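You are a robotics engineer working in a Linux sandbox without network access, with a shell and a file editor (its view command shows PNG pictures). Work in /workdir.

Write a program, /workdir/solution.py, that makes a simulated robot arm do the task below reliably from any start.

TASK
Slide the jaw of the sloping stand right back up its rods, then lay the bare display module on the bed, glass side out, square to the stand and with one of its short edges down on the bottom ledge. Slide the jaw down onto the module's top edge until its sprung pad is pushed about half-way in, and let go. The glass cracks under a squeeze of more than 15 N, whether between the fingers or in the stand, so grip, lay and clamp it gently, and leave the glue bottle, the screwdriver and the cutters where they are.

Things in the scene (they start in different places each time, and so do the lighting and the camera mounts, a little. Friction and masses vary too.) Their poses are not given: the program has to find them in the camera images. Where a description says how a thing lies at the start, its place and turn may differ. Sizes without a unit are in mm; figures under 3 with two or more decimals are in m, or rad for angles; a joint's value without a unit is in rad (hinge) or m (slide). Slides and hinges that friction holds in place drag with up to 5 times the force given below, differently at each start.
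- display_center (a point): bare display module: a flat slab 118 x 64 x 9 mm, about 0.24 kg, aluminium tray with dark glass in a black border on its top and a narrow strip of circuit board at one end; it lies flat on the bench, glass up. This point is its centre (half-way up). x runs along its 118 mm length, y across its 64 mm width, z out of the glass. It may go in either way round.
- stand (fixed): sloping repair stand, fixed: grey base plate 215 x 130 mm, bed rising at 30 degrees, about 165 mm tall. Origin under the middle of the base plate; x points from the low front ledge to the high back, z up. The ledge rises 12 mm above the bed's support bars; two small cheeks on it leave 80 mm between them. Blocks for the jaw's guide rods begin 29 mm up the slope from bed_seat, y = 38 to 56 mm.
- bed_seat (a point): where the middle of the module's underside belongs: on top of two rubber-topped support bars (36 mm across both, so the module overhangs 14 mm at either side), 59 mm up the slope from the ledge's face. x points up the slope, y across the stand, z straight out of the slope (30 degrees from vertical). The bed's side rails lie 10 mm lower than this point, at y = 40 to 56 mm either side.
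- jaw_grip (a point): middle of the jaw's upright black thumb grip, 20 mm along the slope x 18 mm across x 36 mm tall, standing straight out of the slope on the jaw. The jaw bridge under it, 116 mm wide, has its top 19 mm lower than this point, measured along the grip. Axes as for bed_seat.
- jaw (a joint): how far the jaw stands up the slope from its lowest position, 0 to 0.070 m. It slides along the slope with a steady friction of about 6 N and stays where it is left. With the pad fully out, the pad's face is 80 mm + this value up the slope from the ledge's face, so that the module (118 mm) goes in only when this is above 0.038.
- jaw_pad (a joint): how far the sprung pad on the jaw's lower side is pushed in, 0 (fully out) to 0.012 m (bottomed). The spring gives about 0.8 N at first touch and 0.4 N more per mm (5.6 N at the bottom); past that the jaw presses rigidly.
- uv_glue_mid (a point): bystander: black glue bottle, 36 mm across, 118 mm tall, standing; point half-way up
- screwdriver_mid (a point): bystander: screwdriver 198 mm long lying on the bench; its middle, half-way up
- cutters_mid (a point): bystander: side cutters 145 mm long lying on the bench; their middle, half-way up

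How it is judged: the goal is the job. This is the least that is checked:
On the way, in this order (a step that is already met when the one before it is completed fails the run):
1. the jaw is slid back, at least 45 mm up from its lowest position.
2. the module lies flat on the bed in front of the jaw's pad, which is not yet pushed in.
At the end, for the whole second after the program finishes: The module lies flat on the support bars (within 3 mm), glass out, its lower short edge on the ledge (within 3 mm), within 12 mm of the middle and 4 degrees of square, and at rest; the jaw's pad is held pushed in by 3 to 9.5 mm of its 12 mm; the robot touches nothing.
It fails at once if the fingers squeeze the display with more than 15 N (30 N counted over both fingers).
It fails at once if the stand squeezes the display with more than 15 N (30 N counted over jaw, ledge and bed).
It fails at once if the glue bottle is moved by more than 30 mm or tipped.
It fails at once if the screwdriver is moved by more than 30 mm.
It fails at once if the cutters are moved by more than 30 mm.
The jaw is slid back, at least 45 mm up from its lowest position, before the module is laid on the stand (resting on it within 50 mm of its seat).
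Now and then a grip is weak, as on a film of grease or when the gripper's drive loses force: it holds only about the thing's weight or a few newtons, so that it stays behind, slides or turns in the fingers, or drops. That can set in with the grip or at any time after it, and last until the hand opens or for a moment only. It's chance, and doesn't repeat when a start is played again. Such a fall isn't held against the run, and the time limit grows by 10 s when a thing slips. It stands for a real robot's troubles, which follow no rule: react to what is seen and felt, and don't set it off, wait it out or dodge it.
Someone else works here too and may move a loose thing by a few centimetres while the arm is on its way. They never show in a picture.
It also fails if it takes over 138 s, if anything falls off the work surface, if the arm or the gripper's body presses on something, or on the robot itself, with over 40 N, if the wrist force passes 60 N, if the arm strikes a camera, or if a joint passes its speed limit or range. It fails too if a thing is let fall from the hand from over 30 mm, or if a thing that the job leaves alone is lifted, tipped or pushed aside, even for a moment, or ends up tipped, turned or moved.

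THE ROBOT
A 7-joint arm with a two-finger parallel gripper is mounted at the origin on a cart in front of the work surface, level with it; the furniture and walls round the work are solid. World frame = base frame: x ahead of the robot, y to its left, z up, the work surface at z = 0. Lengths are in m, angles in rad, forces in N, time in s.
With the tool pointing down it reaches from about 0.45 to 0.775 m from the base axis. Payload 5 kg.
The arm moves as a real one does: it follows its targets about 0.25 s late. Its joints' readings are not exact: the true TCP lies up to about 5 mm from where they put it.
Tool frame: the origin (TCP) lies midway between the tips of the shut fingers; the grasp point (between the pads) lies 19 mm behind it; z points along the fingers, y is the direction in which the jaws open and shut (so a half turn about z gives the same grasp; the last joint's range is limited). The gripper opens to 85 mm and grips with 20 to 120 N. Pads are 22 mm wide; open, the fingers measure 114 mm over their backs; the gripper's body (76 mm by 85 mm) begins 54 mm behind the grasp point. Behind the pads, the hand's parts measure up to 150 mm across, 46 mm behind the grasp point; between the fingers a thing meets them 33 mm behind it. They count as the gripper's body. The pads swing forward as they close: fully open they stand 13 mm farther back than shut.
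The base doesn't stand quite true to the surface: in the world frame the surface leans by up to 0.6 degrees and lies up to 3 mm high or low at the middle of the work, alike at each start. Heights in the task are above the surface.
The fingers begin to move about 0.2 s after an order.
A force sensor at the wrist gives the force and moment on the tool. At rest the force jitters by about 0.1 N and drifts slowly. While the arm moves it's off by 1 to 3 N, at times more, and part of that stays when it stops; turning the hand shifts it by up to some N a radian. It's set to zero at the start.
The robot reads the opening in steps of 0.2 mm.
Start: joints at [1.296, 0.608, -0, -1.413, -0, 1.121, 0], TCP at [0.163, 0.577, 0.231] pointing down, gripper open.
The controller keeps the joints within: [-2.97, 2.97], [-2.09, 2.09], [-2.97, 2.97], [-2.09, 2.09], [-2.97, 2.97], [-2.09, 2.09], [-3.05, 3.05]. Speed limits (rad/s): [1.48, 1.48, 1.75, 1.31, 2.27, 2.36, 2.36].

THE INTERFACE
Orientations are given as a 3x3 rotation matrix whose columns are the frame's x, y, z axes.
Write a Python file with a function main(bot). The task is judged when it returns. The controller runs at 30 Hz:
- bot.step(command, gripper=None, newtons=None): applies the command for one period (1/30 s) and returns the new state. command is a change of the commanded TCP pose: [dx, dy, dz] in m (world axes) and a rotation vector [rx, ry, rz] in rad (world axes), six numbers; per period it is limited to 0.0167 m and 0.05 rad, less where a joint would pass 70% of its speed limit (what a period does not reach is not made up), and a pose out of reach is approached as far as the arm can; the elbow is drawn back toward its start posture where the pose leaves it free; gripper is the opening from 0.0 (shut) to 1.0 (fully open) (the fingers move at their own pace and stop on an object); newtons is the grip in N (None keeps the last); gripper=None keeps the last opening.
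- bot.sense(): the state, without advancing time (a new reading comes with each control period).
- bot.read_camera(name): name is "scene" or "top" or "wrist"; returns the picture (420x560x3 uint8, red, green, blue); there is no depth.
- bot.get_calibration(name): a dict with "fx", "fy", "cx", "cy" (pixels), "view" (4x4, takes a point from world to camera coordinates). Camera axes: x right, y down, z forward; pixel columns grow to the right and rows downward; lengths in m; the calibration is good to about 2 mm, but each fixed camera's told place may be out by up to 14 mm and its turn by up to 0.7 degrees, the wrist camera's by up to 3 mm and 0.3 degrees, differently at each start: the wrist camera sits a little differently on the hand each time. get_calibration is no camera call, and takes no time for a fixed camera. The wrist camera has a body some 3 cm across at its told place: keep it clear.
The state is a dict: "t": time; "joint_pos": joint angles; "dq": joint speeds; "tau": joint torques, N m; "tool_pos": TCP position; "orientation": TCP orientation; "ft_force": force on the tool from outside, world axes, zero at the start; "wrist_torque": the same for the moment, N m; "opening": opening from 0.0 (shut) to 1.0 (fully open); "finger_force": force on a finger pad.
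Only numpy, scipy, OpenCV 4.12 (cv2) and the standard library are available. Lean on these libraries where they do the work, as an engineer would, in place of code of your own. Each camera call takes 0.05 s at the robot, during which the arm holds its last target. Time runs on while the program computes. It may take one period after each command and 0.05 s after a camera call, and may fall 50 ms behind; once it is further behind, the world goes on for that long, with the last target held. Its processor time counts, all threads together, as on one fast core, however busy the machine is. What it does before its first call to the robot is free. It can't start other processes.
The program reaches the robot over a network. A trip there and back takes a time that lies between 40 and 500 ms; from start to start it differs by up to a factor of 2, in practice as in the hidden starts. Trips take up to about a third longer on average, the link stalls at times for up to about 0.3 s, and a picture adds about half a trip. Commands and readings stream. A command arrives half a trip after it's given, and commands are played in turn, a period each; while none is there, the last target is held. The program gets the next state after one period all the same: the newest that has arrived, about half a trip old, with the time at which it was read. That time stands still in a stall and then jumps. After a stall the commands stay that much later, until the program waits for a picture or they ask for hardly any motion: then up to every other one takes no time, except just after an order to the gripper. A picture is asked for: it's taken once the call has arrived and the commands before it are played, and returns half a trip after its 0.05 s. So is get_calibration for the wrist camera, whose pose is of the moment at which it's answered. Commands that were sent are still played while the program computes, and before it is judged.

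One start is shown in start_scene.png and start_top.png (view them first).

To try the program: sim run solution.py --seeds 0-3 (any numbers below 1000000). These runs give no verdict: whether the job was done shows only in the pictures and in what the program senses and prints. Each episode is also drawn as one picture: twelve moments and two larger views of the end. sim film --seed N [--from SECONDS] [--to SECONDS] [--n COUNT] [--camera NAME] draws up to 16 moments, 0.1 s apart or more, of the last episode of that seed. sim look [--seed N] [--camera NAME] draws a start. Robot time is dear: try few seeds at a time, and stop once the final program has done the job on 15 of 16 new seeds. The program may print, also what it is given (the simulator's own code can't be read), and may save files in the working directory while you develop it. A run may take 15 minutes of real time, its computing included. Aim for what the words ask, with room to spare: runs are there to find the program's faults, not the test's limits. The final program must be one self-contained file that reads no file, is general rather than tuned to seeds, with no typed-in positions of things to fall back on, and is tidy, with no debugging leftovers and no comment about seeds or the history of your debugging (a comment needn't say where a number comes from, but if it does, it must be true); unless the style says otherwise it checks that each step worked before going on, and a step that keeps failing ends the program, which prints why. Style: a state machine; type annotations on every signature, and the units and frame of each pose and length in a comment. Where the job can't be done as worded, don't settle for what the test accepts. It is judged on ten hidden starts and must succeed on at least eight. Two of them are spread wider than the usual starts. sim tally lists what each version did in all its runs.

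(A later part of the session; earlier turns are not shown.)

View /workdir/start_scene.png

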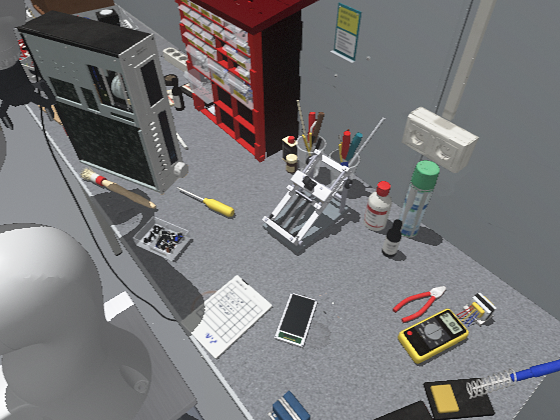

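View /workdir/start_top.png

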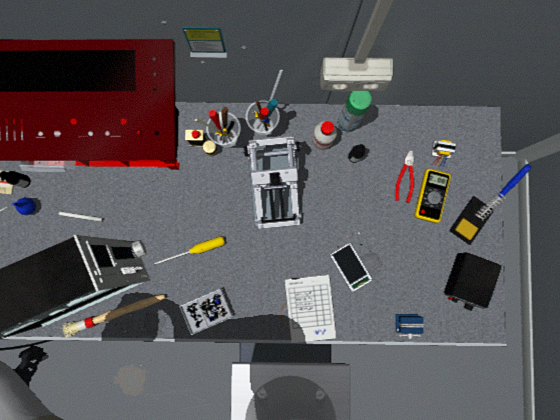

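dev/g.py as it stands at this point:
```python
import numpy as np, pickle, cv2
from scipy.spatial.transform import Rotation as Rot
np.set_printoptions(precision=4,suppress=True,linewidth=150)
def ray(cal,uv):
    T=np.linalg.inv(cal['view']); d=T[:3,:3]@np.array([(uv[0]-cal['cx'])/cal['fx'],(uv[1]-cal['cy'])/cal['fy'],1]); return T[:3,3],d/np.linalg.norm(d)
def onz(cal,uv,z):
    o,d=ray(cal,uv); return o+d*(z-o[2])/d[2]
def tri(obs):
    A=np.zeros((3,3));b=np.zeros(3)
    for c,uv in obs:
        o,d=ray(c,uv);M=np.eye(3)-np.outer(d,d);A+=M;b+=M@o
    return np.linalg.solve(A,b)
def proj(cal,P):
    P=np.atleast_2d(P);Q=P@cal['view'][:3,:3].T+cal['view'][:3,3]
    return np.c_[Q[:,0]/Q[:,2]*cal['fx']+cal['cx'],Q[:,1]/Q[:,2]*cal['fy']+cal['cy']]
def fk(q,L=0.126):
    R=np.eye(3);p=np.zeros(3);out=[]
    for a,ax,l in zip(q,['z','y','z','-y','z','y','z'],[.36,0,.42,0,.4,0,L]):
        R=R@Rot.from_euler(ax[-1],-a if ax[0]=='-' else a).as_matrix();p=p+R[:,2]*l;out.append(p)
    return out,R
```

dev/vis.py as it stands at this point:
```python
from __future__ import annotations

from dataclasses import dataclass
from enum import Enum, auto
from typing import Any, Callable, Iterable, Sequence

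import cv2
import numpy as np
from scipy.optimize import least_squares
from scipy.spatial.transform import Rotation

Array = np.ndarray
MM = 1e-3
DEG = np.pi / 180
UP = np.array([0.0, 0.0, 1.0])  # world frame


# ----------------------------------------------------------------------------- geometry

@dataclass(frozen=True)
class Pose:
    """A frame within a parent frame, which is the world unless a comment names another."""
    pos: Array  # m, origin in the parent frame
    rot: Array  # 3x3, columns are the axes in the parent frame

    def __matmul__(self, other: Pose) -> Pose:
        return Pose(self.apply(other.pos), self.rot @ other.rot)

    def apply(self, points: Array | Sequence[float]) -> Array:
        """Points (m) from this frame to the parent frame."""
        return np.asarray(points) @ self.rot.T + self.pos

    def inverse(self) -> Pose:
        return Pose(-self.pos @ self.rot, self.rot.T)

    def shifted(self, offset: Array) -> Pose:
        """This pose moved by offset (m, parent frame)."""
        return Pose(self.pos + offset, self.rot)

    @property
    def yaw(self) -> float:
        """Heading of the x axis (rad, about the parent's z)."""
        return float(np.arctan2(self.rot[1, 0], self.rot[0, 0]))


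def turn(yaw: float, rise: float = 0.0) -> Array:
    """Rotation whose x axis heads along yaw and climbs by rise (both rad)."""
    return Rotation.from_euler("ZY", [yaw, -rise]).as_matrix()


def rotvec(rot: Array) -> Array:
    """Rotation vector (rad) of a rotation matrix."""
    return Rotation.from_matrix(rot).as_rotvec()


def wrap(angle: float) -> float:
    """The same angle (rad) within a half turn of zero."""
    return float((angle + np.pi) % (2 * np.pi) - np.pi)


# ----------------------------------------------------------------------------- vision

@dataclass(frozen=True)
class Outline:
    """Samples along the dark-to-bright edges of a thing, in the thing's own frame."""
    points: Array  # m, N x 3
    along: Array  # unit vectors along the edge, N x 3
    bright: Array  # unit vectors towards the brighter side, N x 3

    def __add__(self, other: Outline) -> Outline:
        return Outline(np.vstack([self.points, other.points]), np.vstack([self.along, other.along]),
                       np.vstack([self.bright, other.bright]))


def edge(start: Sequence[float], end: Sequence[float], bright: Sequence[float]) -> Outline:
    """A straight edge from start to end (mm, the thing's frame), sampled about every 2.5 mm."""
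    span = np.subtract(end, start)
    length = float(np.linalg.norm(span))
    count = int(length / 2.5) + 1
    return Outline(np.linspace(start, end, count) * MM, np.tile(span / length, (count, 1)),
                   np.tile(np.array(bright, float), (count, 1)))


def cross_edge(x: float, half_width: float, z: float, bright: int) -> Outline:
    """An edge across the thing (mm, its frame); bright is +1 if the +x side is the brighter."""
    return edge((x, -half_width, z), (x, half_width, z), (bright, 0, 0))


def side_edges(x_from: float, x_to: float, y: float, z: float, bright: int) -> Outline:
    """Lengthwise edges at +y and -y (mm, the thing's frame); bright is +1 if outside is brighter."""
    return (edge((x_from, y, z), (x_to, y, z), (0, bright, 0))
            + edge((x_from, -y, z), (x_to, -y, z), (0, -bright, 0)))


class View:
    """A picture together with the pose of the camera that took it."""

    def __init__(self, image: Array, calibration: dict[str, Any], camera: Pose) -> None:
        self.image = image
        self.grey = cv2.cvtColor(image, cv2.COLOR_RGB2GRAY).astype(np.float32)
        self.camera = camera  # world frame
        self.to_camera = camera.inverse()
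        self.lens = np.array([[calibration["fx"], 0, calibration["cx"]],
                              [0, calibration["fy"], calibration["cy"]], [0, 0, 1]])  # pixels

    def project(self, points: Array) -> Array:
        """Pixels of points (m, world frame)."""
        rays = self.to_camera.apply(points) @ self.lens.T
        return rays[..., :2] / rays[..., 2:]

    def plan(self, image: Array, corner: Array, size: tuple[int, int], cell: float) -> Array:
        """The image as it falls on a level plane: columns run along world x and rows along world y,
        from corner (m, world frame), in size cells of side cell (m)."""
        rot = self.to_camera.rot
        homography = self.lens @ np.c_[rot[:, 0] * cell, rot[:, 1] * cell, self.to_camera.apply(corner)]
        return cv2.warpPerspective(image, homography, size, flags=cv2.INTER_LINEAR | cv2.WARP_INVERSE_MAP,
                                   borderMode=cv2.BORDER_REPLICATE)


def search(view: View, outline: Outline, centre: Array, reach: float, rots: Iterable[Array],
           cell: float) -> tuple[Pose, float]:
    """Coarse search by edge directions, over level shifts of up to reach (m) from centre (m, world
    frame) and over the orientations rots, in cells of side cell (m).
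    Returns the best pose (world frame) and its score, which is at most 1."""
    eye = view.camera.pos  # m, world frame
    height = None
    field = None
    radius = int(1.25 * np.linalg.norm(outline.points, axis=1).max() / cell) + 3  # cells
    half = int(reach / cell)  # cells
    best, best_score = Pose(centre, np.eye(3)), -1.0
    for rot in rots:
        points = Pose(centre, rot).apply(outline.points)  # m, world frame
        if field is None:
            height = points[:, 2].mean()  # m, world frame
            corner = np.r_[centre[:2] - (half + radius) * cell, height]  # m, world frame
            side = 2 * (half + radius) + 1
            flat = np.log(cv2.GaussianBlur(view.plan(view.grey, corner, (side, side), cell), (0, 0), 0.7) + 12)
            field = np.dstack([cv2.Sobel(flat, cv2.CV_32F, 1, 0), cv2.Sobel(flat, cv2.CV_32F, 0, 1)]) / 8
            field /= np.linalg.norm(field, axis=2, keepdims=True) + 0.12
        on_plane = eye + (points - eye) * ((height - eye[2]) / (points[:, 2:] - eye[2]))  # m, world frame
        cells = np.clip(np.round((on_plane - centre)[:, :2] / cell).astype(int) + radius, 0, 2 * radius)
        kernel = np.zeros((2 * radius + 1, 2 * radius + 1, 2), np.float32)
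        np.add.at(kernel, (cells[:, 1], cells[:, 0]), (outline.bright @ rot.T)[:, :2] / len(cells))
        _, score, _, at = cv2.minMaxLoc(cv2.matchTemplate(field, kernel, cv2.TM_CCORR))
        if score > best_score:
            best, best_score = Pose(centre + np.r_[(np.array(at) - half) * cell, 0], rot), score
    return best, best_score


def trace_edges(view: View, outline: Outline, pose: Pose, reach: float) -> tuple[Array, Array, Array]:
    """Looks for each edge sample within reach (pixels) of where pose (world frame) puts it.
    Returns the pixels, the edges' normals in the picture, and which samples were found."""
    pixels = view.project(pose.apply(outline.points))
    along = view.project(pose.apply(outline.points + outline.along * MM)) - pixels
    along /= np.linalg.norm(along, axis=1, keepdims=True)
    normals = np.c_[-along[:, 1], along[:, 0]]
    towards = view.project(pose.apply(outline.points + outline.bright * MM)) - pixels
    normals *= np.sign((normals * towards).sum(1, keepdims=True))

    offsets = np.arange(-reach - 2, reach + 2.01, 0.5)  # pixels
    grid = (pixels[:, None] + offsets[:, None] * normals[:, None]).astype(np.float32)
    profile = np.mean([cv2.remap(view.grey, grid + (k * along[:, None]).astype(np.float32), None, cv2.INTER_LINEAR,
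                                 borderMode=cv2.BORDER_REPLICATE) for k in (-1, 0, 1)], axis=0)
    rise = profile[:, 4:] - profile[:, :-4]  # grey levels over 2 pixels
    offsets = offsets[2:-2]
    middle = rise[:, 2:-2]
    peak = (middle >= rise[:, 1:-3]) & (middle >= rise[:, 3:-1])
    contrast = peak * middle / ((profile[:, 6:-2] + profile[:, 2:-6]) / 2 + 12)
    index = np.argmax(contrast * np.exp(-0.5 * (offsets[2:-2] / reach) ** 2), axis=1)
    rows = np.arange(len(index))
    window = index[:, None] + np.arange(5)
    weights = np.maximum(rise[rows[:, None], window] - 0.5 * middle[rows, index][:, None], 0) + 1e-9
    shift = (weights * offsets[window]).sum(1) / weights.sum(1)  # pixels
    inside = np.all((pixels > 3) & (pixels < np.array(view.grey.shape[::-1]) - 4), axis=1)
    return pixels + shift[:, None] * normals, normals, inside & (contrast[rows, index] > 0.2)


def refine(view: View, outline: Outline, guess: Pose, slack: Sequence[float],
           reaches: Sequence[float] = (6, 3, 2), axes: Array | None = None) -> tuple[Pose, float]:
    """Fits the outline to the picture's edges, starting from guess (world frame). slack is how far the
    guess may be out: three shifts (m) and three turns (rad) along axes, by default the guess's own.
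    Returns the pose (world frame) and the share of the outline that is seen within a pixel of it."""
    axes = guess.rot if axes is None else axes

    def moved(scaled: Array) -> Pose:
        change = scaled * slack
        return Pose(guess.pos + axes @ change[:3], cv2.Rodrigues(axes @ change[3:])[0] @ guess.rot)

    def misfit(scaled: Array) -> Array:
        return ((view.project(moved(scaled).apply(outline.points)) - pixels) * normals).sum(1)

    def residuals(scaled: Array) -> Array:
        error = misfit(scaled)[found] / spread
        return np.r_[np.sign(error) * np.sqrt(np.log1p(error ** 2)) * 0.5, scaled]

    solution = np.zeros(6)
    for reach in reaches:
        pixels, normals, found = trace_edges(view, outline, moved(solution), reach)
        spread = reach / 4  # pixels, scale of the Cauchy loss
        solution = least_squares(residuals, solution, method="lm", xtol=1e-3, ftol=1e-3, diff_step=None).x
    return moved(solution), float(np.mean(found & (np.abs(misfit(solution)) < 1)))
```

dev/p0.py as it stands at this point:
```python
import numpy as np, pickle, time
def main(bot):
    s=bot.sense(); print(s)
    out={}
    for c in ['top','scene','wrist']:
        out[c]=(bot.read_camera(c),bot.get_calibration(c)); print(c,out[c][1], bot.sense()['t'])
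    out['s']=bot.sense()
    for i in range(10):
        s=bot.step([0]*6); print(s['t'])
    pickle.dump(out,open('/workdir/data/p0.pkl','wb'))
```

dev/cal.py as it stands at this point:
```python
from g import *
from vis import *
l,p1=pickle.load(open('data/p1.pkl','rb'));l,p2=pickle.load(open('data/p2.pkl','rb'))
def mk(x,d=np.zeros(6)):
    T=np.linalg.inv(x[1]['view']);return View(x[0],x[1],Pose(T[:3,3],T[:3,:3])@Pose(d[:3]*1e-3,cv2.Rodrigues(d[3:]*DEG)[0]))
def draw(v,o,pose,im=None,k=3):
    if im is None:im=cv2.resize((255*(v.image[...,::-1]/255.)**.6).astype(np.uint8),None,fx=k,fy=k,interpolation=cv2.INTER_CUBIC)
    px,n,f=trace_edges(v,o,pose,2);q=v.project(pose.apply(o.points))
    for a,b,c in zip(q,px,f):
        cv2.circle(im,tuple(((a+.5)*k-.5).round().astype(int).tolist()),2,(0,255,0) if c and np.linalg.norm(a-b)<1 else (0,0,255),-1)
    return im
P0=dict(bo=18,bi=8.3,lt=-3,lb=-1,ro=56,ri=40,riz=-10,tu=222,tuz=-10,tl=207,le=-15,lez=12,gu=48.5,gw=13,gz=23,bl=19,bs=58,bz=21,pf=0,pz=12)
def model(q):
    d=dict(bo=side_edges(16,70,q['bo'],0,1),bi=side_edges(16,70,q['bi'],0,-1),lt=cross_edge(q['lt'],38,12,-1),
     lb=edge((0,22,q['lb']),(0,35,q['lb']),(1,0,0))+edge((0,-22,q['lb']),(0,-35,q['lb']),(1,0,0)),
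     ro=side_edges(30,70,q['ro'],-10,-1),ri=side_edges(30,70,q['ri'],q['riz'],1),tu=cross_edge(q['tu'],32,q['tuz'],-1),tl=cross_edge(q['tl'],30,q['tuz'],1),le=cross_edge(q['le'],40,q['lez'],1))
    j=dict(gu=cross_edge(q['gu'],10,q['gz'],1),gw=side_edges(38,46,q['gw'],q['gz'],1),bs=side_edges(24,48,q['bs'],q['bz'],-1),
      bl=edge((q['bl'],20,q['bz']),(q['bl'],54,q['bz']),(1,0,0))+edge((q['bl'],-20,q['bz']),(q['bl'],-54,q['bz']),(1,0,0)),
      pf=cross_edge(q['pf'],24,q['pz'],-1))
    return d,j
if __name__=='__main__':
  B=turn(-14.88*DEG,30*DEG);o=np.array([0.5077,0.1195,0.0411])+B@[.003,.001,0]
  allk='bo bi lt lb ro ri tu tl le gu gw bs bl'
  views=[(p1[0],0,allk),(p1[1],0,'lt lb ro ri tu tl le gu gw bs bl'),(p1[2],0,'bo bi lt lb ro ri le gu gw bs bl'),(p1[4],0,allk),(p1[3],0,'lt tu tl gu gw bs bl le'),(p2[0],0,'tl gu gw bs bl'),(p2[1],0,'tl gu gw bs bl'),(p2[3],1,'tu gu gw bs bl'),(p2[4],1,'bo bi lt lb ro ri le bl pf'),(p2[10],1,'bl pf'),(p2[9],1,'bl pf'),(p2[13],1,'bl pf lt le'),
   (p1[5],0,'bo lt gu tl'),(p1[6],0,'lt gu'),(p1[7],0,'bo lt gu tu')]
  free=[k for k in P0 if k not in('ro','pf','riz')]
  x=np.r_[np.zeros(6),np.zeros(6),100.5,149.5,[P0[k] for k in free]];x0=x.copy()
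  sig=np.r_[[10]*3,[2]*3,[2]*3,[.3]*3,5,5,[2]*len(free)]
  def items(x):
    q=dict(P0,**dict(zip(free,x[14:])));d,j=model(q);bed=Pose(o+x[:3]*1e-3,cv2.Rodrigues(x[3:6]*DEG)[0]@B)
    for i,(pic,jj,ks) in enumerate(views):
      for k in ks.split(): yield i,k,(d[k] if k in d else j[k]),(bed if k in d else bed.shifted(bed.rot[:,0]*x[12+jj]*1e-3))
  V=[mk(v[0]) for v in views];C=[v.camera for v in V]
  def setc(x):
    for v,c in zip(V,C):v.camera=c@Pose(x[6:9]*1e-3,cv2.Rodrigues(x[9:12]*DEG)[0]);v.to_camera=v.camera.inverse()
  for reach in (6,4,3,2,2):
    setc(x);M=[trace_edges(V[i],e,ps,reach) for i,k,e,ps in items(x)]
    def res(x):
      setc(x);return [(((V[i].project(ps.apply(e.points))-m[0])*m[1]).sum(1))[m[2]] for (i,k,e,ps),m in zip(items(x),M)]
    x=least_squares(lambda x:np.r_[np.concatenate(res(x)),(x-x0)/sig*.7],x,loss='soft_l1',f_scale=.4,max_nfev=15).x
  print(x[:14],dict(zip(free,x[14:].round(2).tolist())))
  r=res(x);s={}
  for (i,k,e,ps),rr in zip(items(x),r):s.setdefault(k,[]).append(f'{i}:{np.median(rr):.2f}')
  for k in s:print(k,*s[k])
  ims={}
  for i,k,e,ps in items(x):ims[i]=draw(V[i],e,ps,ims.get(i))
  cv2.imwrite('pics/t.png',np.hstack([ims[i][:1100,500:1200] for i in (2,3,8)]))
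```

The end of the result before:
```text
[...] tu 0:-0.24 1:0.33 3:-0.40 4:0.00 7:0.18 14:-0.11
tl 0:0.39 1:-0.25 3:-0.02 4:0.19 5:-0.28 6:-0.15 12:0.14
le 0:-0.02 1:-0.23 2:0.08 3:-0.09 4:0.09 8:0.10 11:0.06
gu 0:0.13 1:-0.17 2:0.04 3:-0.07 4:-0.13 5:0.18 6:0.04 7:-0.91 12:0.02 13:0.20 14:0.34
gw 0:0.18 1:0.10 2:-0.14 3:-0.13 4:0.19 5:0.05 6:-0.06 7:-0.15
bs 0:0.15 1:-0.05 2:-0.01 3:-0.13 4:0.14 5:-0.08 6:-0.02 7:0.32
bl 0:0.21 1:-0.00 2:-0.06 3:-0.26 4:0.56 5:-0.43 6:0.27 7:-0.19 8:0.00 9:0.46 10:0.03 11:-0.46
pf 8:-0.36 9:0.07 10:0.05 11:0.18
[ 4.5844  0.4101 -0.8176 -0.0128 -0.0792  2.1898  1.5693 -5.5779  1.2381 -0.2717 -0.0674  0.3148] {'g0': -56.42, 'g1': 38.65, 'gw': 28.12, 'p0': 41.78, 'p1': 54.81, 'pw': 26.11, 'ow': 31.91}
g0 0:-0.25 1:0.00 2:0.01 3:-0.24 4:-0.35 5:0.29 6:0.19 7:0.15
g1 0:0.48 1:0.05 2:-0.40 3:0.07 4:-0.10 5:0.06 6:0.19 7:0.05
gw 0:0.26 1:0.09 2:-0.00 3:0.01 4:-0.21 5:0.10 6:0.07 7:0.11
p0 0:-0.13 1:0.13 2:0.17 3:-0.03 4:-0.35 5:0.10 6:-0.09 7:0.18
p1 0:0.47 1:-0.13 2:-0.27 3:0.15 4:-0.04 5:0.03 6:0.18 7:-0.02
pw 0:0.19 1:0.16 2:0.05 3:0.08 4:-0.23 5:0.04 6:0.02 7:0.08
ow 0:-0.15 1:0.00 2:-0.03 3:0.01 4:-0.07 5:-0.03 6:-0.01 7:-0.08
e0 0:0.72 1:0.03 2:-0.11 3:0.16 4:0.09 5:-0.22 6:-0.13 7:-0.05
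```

```bash
cd /workdir; cat > solution.py <<'E'
"""Lays a display module in the sloping repair stand and clamps it with the stand's sprung jaw.

The top camera finds the things roughly, the wrist camera measures them, and the last
millimetres to every contact are felt with the force sensor. Task is the state machine.

Frames (lengths in m and angles in rad, except where a comment says mm):
  world   the robot's base: x ahead, y left, z up, the bench at z = 0.
  tool    origin between the shut fingertips, z along the fingers, y along their travel,
          x towards the wrist camera.
  bed     origin in the middle of the ledge's face, level with the tops of the support bars;
          x up the slope, y across, z out of the slope.
  jaw     the bed frame moved up the slope to the face of the pad when that is fully out.
  module  origin in the middle of the underside, x towards the circuit board, z out of the glass.
"""
from __future__ import annotations

from collections import Counter
from dataclasses import dataclass
from enum import Enum, auto
from typing import Any, Callable, Sequence

import cv2
import numpy as np
from scipy.optimize import least_squares
from scipy.spatial.transform import Rotation

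Array = np.ndarray
MM = 1e-3
DEG = np.pi / 180
UP = np.array([0.0, 0.0, 1.0])  # world frame

# The robot.
PERIOD = 1 / 30  # s
SHOULDER_HEIGHT = 0.36  # m, world z
WRIST_TO_TCP = 0.2994  # m, along tool z
WRIST_REACH = (0.414, 0.79)  # m, least and greatest distance from shoulder to wrist
LAST_JOINT_RANGE = 3.05  # rad
FULL_OPENING = 0.085  # m
PAD_HALF_WIDTH = 0.011  # m, along tool x
GRIP_SETTING = 20.0  # N, the least the gripper offers
FINGER_STIFFNESS = 13.0 / MM  # N of squeeze per m of ordered opening
FINGER_FLEX = 0.08 * MM  # m per N along tool x
POINTING_DOWN = np.diag([1.0, -1.0, -1.0])  # tool axes in the world frame, camera ahead
HAND_BALLS = np.array([  # balls round camera, bracket, knuckles, fingers and body: centre (tool frame), radius
    [81, 0, -142, 24], [55, 0, -150, 20], [0, 58, -65, 22], [0, -58, -65, 22],
    [0, 45, -25, 14], [0, -45, -25, 14], [0, 0, -110, 48], [0, 0, -175, 52]]) * MM

# The cell.
WORK_CENTRE = np.array([0.54, 0.0, 0.0])  # m, world frame: middle of the area that is searched
WORK_REACH = 0.32  # m, half the side of that area
TRANSIT_HEIGHT = 0.52  # m, world z of the TCP: clears the computer case beside the start pose
TRANSIT_RADIUS = 0.52  # m, from the base axis
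CLUTTER_LINE = 0.735  # m, world x: cups and cans are kept behind this line
CARRY_HEIGHT = 0.15  # m, world z of the TCP: clears the glue bottle and the stand's lower half
LOOK_HEIGHT = 0.19  # m, world z of the TCP: clears the whole stand

# The things.
SLOPE = 30 * DEG
LEDGE_HEIGHT = 0.043  # m, world z of the bed frame's origin
MODULE_LENGTH = 0.118  # m
MODULE_WIDTH = 0.064  # m
BOTTLE_RADIUS = 0.018  # m
BOTTLE_HEIGHT = 0.118  # m
PAD_AT_LOWEST = 0.080  # m, bed x of the pad's face with the jaw at its lowest
JAW_TRAVEL = 0.070  # m
JAW_CLAMPED = MODULE_LENGTH - PAD_AT_LOWEST - 0.006  # m, jaw value with the pad half-way in
THUMB_CENTRE = 0.0355  # m, jaw x of the thumb grip's middle
THUMB_HALF_LENGTH = 0.010  # m, along jaw x
THUMB_TOP = 0.056  # m, jaw z

SQUEEZE = 7.0  # N per finger on the module; the glass cracks at 15 N
MAX_TRIES = 4  # of any one step


class Failure(Exception):
    """The job cannot go on; the message says why."""


# ----------------------------------------------------------------------------- geometry

@dataclass(frozen=True)
class Pose:
    """A frame within a parent frame."""
    pos: Array  # m, origin in the parent frame
    rot: Array  # 3x3, columns are the axes in the parent frame

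    def __matmul__(self, other: Pose) -> Pose:
        return Pose(self.apply(other.pos), self.rot @ other.rot)

    def apply(self, points: Array | Sequence[float]) -> Array:
        """Points (m) from this frame to the parent frame."""
        return np.asarray(points) @ self.rot.T + self.pos

    def inverse(self) -> Pose:
        return Pose(-self.pos @ self.rot, self.rot.T)

    def shifted(self, offset: Array) -> Pose:
        """This pose moved by offset (m, parent frame)."""
        return Pose(self.pos + offset, self.rot)

    def at_height(self, height: float) -> Pose:
        """This pose moved to the given z (m, parent frame)."""
        return Pose(np.r_[self.pos[:2], height], self.rot)

    def gap_to(self, other: Pose) -> tuple[float, float]:
        """Distance (m) and angle (rad) to another pose in the same parent frame."""
        return (float(np.linalg.norm(other.pos - self.pos)),
                float(np.linalg.norm(rotvec(other.rot @ self.rot.T))))

    @property
    def yaw(self) -> float:
        """Heading of the x axis (rad, about the parent's z)."""
        return float(np.arctan2(self.rot[1, 0], self.rot[0, 0]))


def turn(yaw: float, rise: float = 0.0) -> Array:
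    """Rotation whose x axis heads along yaw and climbs by rise (both rad)."""
    return Rotation.from_euler("ZY", [yaw, -rise]).as_matrix()


def rotvec(rot: Array) -> Array:
    """Rotation vector (rad) of a rotation matrix."""
    return Rotation.from_matrix(rot).as_rotvec()


def wrap(angle: float) -> float:
    """The same angle (rad) within a half turn of zero."""
    return float((angle + np.pi) % (2 * np.pi) - np.pi)


# ----------------------------------------------------------------------------- vision

@dataclass(frozen=True)
class Outline:
    """Samples along the dark-to-bright edges of a thing, in the thing's own frame."""
    points: Array  # m, N x 3
    along: Array  # unit vectors along the edge, N x 3
    bright: Array  # unit vectors towards the brighter side, N x 3

    def __add__(self, other: Outline) -> Outline:
        return Outline(np.vstack([self.points, other.points]), np.vstack([self.along, other.along]),
                       np.vstack([self.bright, other.bright]))


def edge(start: Sequence[float], end: Sequence[float], bright: Sequence[float]) -> Outline:
    """A straight edge from start to end (mm, the thing's frame), sampled about every 2.5 mm."""
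    span = np.subtract(end, start)  # mm
    length = float(np.linalg.norm(span))  # mm
    count = int(length / 2.5) + 1
    return Outline(np.linspace(start, end, count) * MM, np.tile(span / length, (count, 1)),
                   np.tile(np.array(bright, float), (count, 1)))


def cross_edge(x: float, y_from: float, y_to: float, z: float, bright: int) -> Outline:
    """An edge across the thing (mm, its frame); bright is +1 if the +x side is the brighter, else -1."""
    return edge((x, y_from, z), (x, y_to, z), (bright, 0, 0))


def side_edges(x_from: float, x_to: float, y: float, z: float, bright: int) -> Outline:
    """Lengthwise edges at +y and -y (mm, the thing's frame); bright is +1 if outside is brighter, else -1."""
    return (edge((x_from, y, z), (x_to, y, z), (0, bright, 0))
            + edge((x_from, -y, z), (x_to, -y, z), (0, -bright, 0)))


STAND_OUTLINE = (  # mm, bed frame
    side_edges(16, 68, 18.1, 0, 1) + side_edges(16, 68, 8.1, 0, -1)  # support bars
    + side_edges(30, 70, 56.1, -10, -1) + side_edges(30, 70, 40.4, -10, 1)  # side rails
    + cross_edge(-1.5, -38, 38, 12, -1) + cross_edge(-15.2, -40, 40, 12.6, 1)  # top of the ledge
    + cross_edge(0, 22, 35, -2.5, 1) + cross_edge(0, -35, -22, -2.5, 1)  # foot of its rubber face
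    + cross_edge(222.3, -32, 32, -8, -1) + cross_edge(206.7, -30, 30, -8, 1))  # top cross bar
JAW_OUTLINE = (  # mm, jaw frame
    cross_edge(48.5, -11, 11, 20.1, 1) + side_edges(38, 46, 13.1, 20.1, 1)  # foot of the thumb grip
    + cross_edge(19.5, 30, 54, 17.7, 1) + cross_edge(19.5, -54, -30, 17.7, 1)  # the bridge's lower edge
    + side_edges(24, 48, 57.7, 17.7, -1))  # its ends
DARK_PARTS_OUTLINE = (  # mm, module frame
    cross_edge(-56.4, -24, 24, 9, -1) + cross_edge(38.7, -26, 26, 9, 1) + side_edges(-52, 37, 28.1, 9, 1)  # glass
    + cross_edge(41.8, -24, 24, 9, -1) + cross_edge(54.8, -24, 24, 9, 1) + side_edges(44, 54, 26.1, 9, 1))  # board
MODULE_OUTLINE = (  # mm, module frame: with the tray's rim
    DARK_PARTS_OUTLINE + side_edges(-52, 52, 31.9, 9, -1) + cross_edge(-59, -24, 24, 9, 1))


class View:
    """A picture together with the pose of the camera that took it."""

    def __init__(self, image: Array, calibration: dict[str, Any], camera: Pose) -> None:
        self.image = image
        self.grey = cv2.cvtColor(image, cv2.COLOR_RGB2GRAY).astype(np.float32)
        self.camera = camera  # world frame
        self.to_camera = camera.inverse()
        self.lens = np.array([[calibration["fx"], 0, calibration["cx"]],
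                              [0, calibration["fy"], calibration["cy"]], [0, 0, 1]])  # pixels

    def project(self, points: Array) -> Array:
        """Pixels of points (m, world frame)."""
        rays = self.to_camera.apply(points) @ self.lens.T
        return rays[..., :2] / rays[..., 2:]

    def flatten(self, image: Array, plane: Pose, half: int, cell: float) -> Array:
        """The image as it falls on the xy plane of plane (world frame), half cells of side cell (m)
        to each side of its origin. Columns run along x and rows along y."""
        seen = self.to_camera @ plane  # camera frame
        corner = seen.apply([-half * cell, -half * cell, 0])  # m, camera frame
        homography = self.lens @ np.c_[seen.rot[:, :2] * cell, corner]
        return cv2.warpPerspective(image, homography, (2 * half + 1, 2 * half + 1),
                                   flags=cv2.INTER_LINEAR | cv2.WARP_INVERSE_MAP, borderMode=cv2.BORDER_REPLICATE)


def search(view: View, outline: Outline, centre: Pose, rots: Sequence[Array], reach: float,
           cell: float) -> tuple[Pose, float]:
    """Coarse search by edge directions: over shifts of up to reach (m) in the xy plane of centre (world
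    frame), in cells of side cell (m), and over the orientations rots (centre's frame).
    Returns the best pose (world frame) and its score, which is at most 1."""
    eye = centre.inverse().apply(view.camera.pos)  # m, centre's frame
    height = (outline.points @ rots[0].T)[:, 2].mean()  # m, centre's frame
    radius = int(1.25 * np.linalg.norm(outline.points, axis=1).max() / cell) + 3  # cells
    half = int(reach / cell)  # cells
    flat = view.flatten(view.grey, centre.shifted(centre.rot[:, 2] * height), half + radius, cell)
    flat = np.log(cv2.GaussianBlur(flat, (0, 0), 0.7) + 12)
    field = np.dstack([cv2.Sobel(flat, cv2.CV_32F, 1, 0), cv2.Sobel(flat, cv2.CV_32F, 0, 1)]) / 8
    field /= np.linalg.norm(field, axis=2, keepdims=True) + 0.12

    best, best_score = centre, -1.0
    for rot in rots:
        points = outline.points @ rot.T  # m, centre's frame
        on_plane = eye + (points - eye) * ((height - eye[2]) / (points[:, 2:] - eye[2]))  # m, centre's frame
        cells = np.clip(np.round(on_plane[:, :2] / cell).astype(int) + radius, 0, 2 * radius)
        low = cells.min(axis=0)
        columns, rows = cells.max(axis=0) - low + 1
        kernel = np.zeros((rows, columns, 2), np.float32)
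        np.add.at(kernel, tuple((cells - low).T[::-1]), (outline.bright @ rot.T)[:, :2] / len(cells))
        window = field[low[1]:low[1] + rows + 2 * half, low[0]:low[0] + columns + 2 * half]
        _, score, _, at = cv2.minMaxLoc(cv2.matchTemplate(window, kernel, cv2.TM_CCORR))
        if score > best_score:
            best, best_score = centre @ Pose(np.r_[(np.array(at) - half) * cell, 0], rot), score
    return best, best_score


def trace_edges(view: View, outline: Outline, pose: Pose, reach: float) -> tuple[Array, Array, Array]:
    """Looks for each edge sample within reach (pixels) of where pose (world frame) puts it.
    Returns the pixels, the edges' normals in the picture, and which samples were found."""
    pixels = view.project(pose.apply(outline.points))
    along = view.project(pose.apply(outline.points + outline.along * MM)) - pixels
    along /= np.linalg.norm(along, axis=1, keepdims=True)
    normals = np.c_[-along[:, 1], along[:, 0]]
    towards = view.project(pose.apply(outline.points + outline.bright * MM)) - pixels
    normals *= np.sign((normals * towards).sum(axis=1, keepdims=True))

    offsets = np.arange(-reach - 2, reach + 2.01, 0.5)  # pixels
    grid = pixels[:, None] + offsets[:, None] * normals[:, None]
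    profile = np.mean([cv2.remap(view.grey, (grid + k * along[:, None]).astype(np.float32), None, cv2.INTER_LINEAR,
                                 borderMode=cv2.BORDER_REPLICATE) for k in (-1, 0, 1)], axis=0)
    rise = profile[:, 4:] - profile[:, :-4]  # grey levels over 2 pixels
    offsets = offsets[2:-2]
    middle = rise[:, 2:-2]
    peak = (middle >= rise[:, 1:-3]) & (middle >= rise[:, 3:-1])
    contrast = peak * middle / ((profile[:, 6:-2] + profile[:, 2:-6]) / 2 + 12)
    index = np.argmax(contrast * np.exp(-0.5 * (offsets[2:-2] / reach) ** 2), axis=1)
    rows = np.arange(len(index))
    window = index[:, None] + np.arange(5)
    weights = np.maximum(rise[rows[:, None], window] - 0.5 * middle[rows, index][:, None], 0) + 1e-9
    shift = (weights * offsets[window]).sum(axis=1) / weights.sum(axis=1)  # pixels
    inside = np.all((pixels > 3) & (pixels < np.array(view.grey.shape[::-1]) - 4), axis=1)
    return pixels + shift[:, None] * normals, normals, inside & (contrast[rows, index] > 0.2)


def refine(view: View, outline: Outline, guess: Pose, slack: Sequence[float], axes: Array,
           reaches: Sequence[float] = (5, 3, 2)) -> tuple[Pose, float]:
    """Fits the outline to the picture's edges, starting from guess (world frame). slack is how far the
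    guess may be out: three shifts (mm) and three turns (degrees) along axes (world frame).
    Returns the pose (world frame) and the share of the outline that is seen within a pixel of it."""
    scale = np.multiply(slack, [MM] * 3 + [DEG] * 3)

    def moved(scaled: Array) -> Pose:
        change = (scaled - 1) * scale  # m and rad; counting from 1 keeps the solver's relative steps sound
        return Pose(guess.pos + axes @ change[:3], cv2.Rodrigues(axes @ change[3:])[0] @ guess.rot)

    def misfit(scaled: Array) -> Array:
        return ((view.project(moved(scaled).apply(outline.points)) - pixels) * normals).sum(axis=1)

    def residuals(scaled: Array) -> Array:
        error = misfit(scaled)[found] / (reach / 4)
        return np.r_[0.5 * np.sign(error) * np.sqrt(np.log1p(error ** 2)), scaled - 1]  # Cauchy loss, prior

    solution = np.ones(6)
    for reach in reaches:
        pixels, normals, found = trace_edges(view, outline, moved(solution), reach)
        solution = least_squares(residuals, solution, method="lm", xtol=1e-4, ftol=1e-4).x
    return moved(solution), float(np.mean(found & (np.abs(misfit(solution)) < 1)))


def spot_stand(view: View) -> Pose | None:
    """Rough bed frame (world frame) from the top camera. The stand faces the robot, more or less."""
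    centre = Pose(WORK_CENTRE + UP * LEDGE_HEIGHT, np.eye(3))  # world frame
    rots = [turn(yaw * DEG, SLOPE) for yaw in range(-48, 49, 3)]
    bed, score = search(view, STAND_OUTLINE, centre, rots, WORK_REACH, 2.5 * MM)
    return bed if score > 0.2 else None


def measure_stand(view: View, guess: Pose, reach: float) -> Pose | None:
    """Bed frame (world frame) from the wrist camera, within reach (m) of guess (world frame)."""
    rots = [turn(guess.yaw + yaw * DEG, SLOPE) for yaw in np.arange(-7.5, 7.6, 1.5)]
    bed, _ = search(view, STAND_OUTLINE, Pose(guess.pos, np.eye(3)), rots, reach, 1.5 * MM)
    bed, share = refine(view, STAND_OUTLINE, bed, (10, 10, 6, 0.4, 0.4, 3), np.eye(3), (6, 4, 3, 2))
    return bed if share > 0.5 else None


def measure_jaw(view: View, bed: Pose) -> float | None:
    """The jaw's value (m) from the wrist camera, given the bed frame (world frame)."""
    def jaw_frame(value: float) -> Pose:
        return bed.shifted(bed.rot[:, 0] * (PAD_AT_LOWEST + value))

    def contrast(value: float) -> float:
        dark, light = (cv2.remap(view.grey, view.project(jaw_frame(value).apply(
            JAW_OUTLINE.points + JAW_OUTLINE.bright * side))[None].astype(np.float32), None, cv2.INTER_LINEAR)
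            for side in (-1.5 * MM, 1.5 * MM))
        return float(np.log((light + 12) / (dark + 12)).sum())

    rough = max(np.arange(-0.003, JAW_TRAVEL + 0.004, MM), key=contrast)  # m
    jaw, share = refine(view, JAW_OUTLINE, jaw_frame(rough), (3, 1, 0.05, 0.05, 0.05, 0.3), bed.rot, (3, 2))
    return float(bed.inverse().apply(jaw.pos)[0] - PAD_AT_LOWEST) if share > 0.45 else None


def spot_module(view: View, centre: Array, reach: float) -> Pose | None:
    """Rough pose (world frame) of the module on the bench, within reach (m) of centre (m, world frame)."""
    rots = [turn(yaw * DEG) for yaw in range(0, 360, 5)]
    module, score = search(view, DARK_PARTS_OUTLINE, Pose(np.r_[centre[:2], 0], np.eye(3)), rots, reach, 2.5 * MM)
    return module if score > 0.3 else None


def measure_module(view: View, guess: Pose, reach: float, yaws: Sequence[float], tilt: float) -> Pose | None:
    """The module's pose (world frame) from the wrist camera: within reach (m) of guess (world frame), turned
    from it by about one of yaws (degrees) or a half turn more, and out of its plane by about tilt (degrees)."""
    fits = []
    for half_turn in (0, 180):
        rots = [turn((yaw + half_turn) * DEG) for yaw in yaws]
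        rough, _ = search(view, DARK_PARTS_OUTLINE, guess, rots, reach, 1.5 * MM)
        rough, _ = refine(view, DARK_PARTS_OUTLINE, rough, (5, 5, 5, tilt, tilt, 4), guess.rot, (8, 4))
        fits.append(refine(view, MODULE_OUTLINE, rough, (3, 3, 3, tilt, tilt, 2), guess.rot, (3, 2)))
    module, share = max(fits, key=lambda fit: fit[1])
    return module if share > 0.6 else None


def spot_bottles(view: View, bed: Pose, module: Pose) -> list[Array]:
    """Places (m, world frame) of black blobs as big as the glue bottle, from the top camera, leaving
    out the stand and the module (poses in the world frame)."""
    cell = 2.5 * MM  # m
    half = int(WORK_REACH / cell)  # cells
    plane = Pose(WORK_CENTRE + UP * BOTTLE_HEIGHT / 2, np.eye(3))  # world frame
    flat = view.flatten(view.image, plane, half, cell).max(axis=2)
    flat = cv2.GaussianBlur(flat, (0, 0), 0.8)
    solid = cv2.dilate(flat, cv2.getStructuringElement(cv2.MORPH_ELLIPSE, (9, 9)))  # brightest within 10 mm
    places = []
    for level in (0.2, 0.3, 0.4, 0.5, 0.6):
        _, _, stats, centres = cv2.connectedComponentsWithStats((solid < level * np.median(flat)).astype(np.uint8))
        for (_, _, columns, rows, _), centre in zip(stats[1:], centres[1:]):
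            place = plane.apply(np.r_[(centre - half) * cell, 0])  # m, world frame
            in_stand = Pose(bed.pos, turn(bed.yaw)).inverse().apply(place)  # m, level frame at the ledge
            in_module = module.inverse().apply(place)  # m, module frame
            if (max(columns, rows) * cell < 0.04
                    and not (-0.03 < in_stand[0] < 0.22 and abs(in_stand[1]) < 0.08)
                    and not (abs(in_module[0]) < 0.07 and abs(in_module[1]) < 0.045)
                    and all(np.linalg.norm(place - other) > 0.03 for other in places)):
                places.append(place)
    return places
E
cat > dev/t1.py <<'E'
import sys,time;sys.path.insert(0,'.')
from g import *
import solution as S
from solution import *
cv2.setNumThreads(1)
o=pickle.load(open('data/p0.pkl','rb'));cal=o['top'][1];T=np.linalg.inv(cal['view'])
sc=[];os_=S.search
def s2(*a):
    r=os_(*a);sc.append(round(r[1],2));return r
S.search=s2
ims=[];res=[]
for s in range(100,160):
    im=cv2.imread(f'looks/top_{s}.png');v=View(im[...,::-1].copy(),cal,Pose(T[:3,3],T[:3,:3]));t=time.time();sc.clear()
    b=spot_stand(v);m=spot_module(v,WORK_CENTRE,WORK_REACH)
    bt=spot_bottles(v,b,m) if b and m else []
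    print(s,sc,round(time.time()-t,2),b and (b.pos[:2].round(3),round(b.yaw/DEG)),m and (m.pos[:2].round(3),round(m.yaw/DEG)),len(bt));res.append((b,m,bt))
    for ps,ol in((b,STAND_OUTLINE),(m,DARK_PARTS_OUTLINE)):
        if ps:
            for q in v.project(ps.apply(ol.points)).round().astype(int):im[q[1],q[0]]=(0,255,0)
    for p in bt:cv2.circle(im,v.project(p).round().astype(int).tolist(),10,(255,0,255))
    ims.append(cv2.putText(im[90:340,160:450].copy(),str(s),(0,15),0,.5,(0,255,255)))
cv2.imwrite('pics/t.png',np.vstack([np.hstack(ims[i:i+7]) for i in range(0,56,7)]))
pickle.dump(res,open('data/layouts.pkl','wb'))
E
python3 dev/t1.py
```

View /workdir/pics/t.png

```text
100 [0.58, 0.49] 1.41 (array([0.53 , 0.103]), -15) (array([ 0.57 , -0.112]), -175) 6
101 [0.56, 0.47] 1.35 (array([0.495, 0.178]), 3) (array([ 0.518, -0.045]), 0) 6
102 [0.56, 0.57] 1.45 (array([0.513, 0.028]), -3) (array([ 0.518, -0.218]), -150) 12
103 [0.57, 0.54] 1.48 (array([0.47, 0.02]), 12) (array([ 0.383, -0.232]), -105) 3
104 [0.57, 0.65] 1.5 (array([0.458, 0.088]), -12) (array([ 0.495, -0.143]), -145) 5
105 [0.55, 0.53] 1.35 (array([ 0.505, -0.02 ]), 9) (array([ 0.545, -0.195]), -130) 6
106 [0.6, 0.61] 1.36 (array([0.478, 0.11 ]), 0) (array([ 0.533, -0.122]), 105) 4
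107 [0.64, 0.62] 1.48 (array([0.513, 0.068]), 9) (array([ 0.438, -0.272]), 80) 7
108 [0.65, 0.63] 1.41 (array([0.503, 0.012]), -6) (array([ 0.508, -0.195]), -15) 7
109 [0.65, 0.6] 1.48 (array([0.478, 0.092]), -6) (array([ 0.483, -0.19 ]), 145) 5
110 [0.64, 0.55] 1.53 (array([0.523, 0.068]), -3) (array([ 0.562, -0.152]), 115) 5
111 [0.66, 0.6] 1.5 (array([0.525, 0.03 ]), 6) (array([ 0.465, -0.192]), 25) 1
112 [0.53, 0.65] 1.48 (array([0.452, 0.1  ]), -15) (array([ 0.475, -0.182]), -110) 7
113 [0.56, 0.47] 1.53 (array([0.533, 0.088]), 3) (array([ 0.55, -0.17]), 170) 3
114 [0.64, 0.56] 1.45 (array([0.528, 0.08 ]), 6) (array([ 0.582, -0.108]), 100) 3
115 [0.65, 0.57] 1.31 (array([0.523, 0.07 ]), 12) (array([ 0.533, -0.103]), 30) 4
116 [0.61, 0.56] 1.45 (array([0.535, 0.095]), -6) (array([ 0.53 , -0.195]), 125) 5
117 [0.51, 0.61] 1.4 (array([0.488, 0.062]), -6) (array([ 0.54 , -0.222]), 5) 10
118 [0.56, 0.52] 1.43 (array([0.52 , 0.108]), -9) (array([ 0.445, -0.138]), 75) 4
119 [0.57, 0.52] 1.55 (array([0.5  , 0.168]), -9) (array([0.552, 0.178]), -10) 7
120 [0.61, 0.43] 1.53 (array([0.518, 0.132]), 6) (array([ 0.538, -0.155]), -160) 7
121 [0.5, 0.51] 1.54 (array([0.433, 0.088]), 3) (array([ 0.555, -0.158]), -125) 9
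122 [0.56, 0.62] 1.52 (array([0.475, 0.048]), -9) (array([ 0.518, -0.202]), 175) 5
123 [0.62, 0.62] 1.53 (array([0.538, 0.06 ]), -12) (array([ 0.612, -0.148]), 170) 4
124 [0.55, 0.53] 1.47 (array([0.495, 0.12 ]), -9) (array([ 0.55 , -0.085]), 65) 4
125 [0.53, 0.6] 1.47 (array([0.53 , 0.088]), -9) (array([ 0.418, -0.242]), 10) 4
126 [0.61, 0.56] 1.47 (array([0.523, 0.055]), 15) (array([ 0.465, -0.175]), -15) 3
127 [0.52, 0.63] 1.48 (array([ 0.468, -0.018]), 12) (array([ 0.588, -0.235]), -170) 1
128 [0.65, 0.68] 1.61 (array([0.523, 0.103]), 6) (array([ 0.54, -0.17]), -90) 5
129 [0.57, 0.6] 1.61 (array([ 0.462, -0.012]), 9) (array([ 0.423, -0.18 ]), 170) 10
130 [0.64, 0.56] 1.55 (array([0.568, 0.088]), 0) (array([0.622, 0.078]), 0) 9
131 [0.58, 0.55] 1.49 (array([0.523, 0.145]), -12) (array([ 0.52 , -0.098]), -105) 8
132 [0.65, 0.54] 1.51 (array([0.538, 0.1  ]), 12) (array([ 0.488, -0.185]), 145) 6
133 [0.58, 0.61] 1.4 (array([0.518, 0.018]), -9) (array([ 0.525, -0.195]), 20) 5
134 [0.61, 0.66] 1.53 (array([ 0.468, -0.015]), 9) (array([ 0.528, -0.19 ]), -65) 8
135 [0.6, 0.55] 1.53 (array([0.518, 0.125]), 15) (array([ 0.528, -0.045]), -75) 5
136 [0.51, 0.45] 1.5 (array([0.465, 0.038]), -6) (array([ 0.473, -0.138]), -135) 5
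137 [0.64, 0.64] 1.55 (array([0.508, 0.143]), 6) (array([ 0.485, -0.098]), -90) 5
138 [0.6, 0.62] 1.58 (array([0.528, 0.015]), 15) (array([ 0.58 , -0.198]), 60) 3
139 [0.6, 0.58] 1.56 (array([0.465, 0.005]), -15) (array([ 0.37, -0.24]), 60) 6
140 [0.58, 0.64] 1.55 (array([0.525, 0.092]), 0) (array([ 0.5  , -0.118]), 135) 4
141 [0.55, 0.61] 1.53 (array([0.45, 0.04]), -3) (array([ 0.45, -0.24]), 80) 11
142 [0.58, 0.53] 1.56 (array([0.478, 0.098]), -9) (array([ 0.475, -0.078]), 165) 7
143 [0.52, 0.55] 1.5 (array([0.52 , 0.082]), 6) (array([ 0.558, -0.115]), 175) 8
144 [0.59, 0.55] 1.48 (array([ 0.503, -0.018]), -12) (array([ 0.395, -0.215]), -55) 4
145 [0.62, 0.48] 1.58 (array([0.552, 0.105]), -9) (array([ 0.433, -0.17 ]), -15) 5
146 [0.48, 0.44] 1.6 (array([0.478, 0.143]), 0) (array([0.528, 0.135]), 0) 6
147 [0.66, 0.53] 1.6 (array([0.54 , 0.068]), 3) (array([0.595, 0.058]), 0) 7
148 [0.64, 0.57] 1.59 (array([0.535, 0.072]), 6) (array([ 0.588, -0.078]), 95) 4
149 [0.6, 0.61] 1.57 (array([0.508, 0.068]), 6) (array([ 0.548, -0.118]), 55) 5
150 [0.56, 0.62] 1.57 (array([ 0.465, -0.038]), -6) (array([ 0.435, -0.285]), -60) 10
151 [0.58, 0.55] 1.55 (array([0.523, 0.13 ]), 6) (array([ 0.552, -0.228]), -150) 1
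152 [0.58, 0.65] 1.47 (array([0.5  , 0.005]), 0) (array([ 0.468, -0.208]), -60) 3
153 [0.61, 0.55] 1.48 (array([0.513, 0.065]), 12) (array([ 0.555, -0.175]), -45) 4
154 [0.61, 0.6] 1.47 (array([0.525, 0.115]), -9) (array([ 0.58 , -0.125]), -165) 2
155 [0.56, 0.62] 1.48 (array([0.458, 0.128]), 6) (array([ 0.562, -0.188]), -120) 7
156 [0.5, 0.6] 1.47 (array([0.41 , 0.152]), -12) (array([ 0.423, -0.255]), -135) 1
157 [0.58, 0.62] 1.63 (array([0.48 , 0.128]), -9) (array([ 0.495, -0.205]), 35) 6
158 [0.59, 0.62] 1.51 (array([0.535, 0.06 ]), 3) (array([ 0.54 , -0.125]), -90) 4
159 [0.52, 0.5] 1.53 (array([0.433, 0.088]), -6) (array([ 0.465, -0.225]), -15) 4
```

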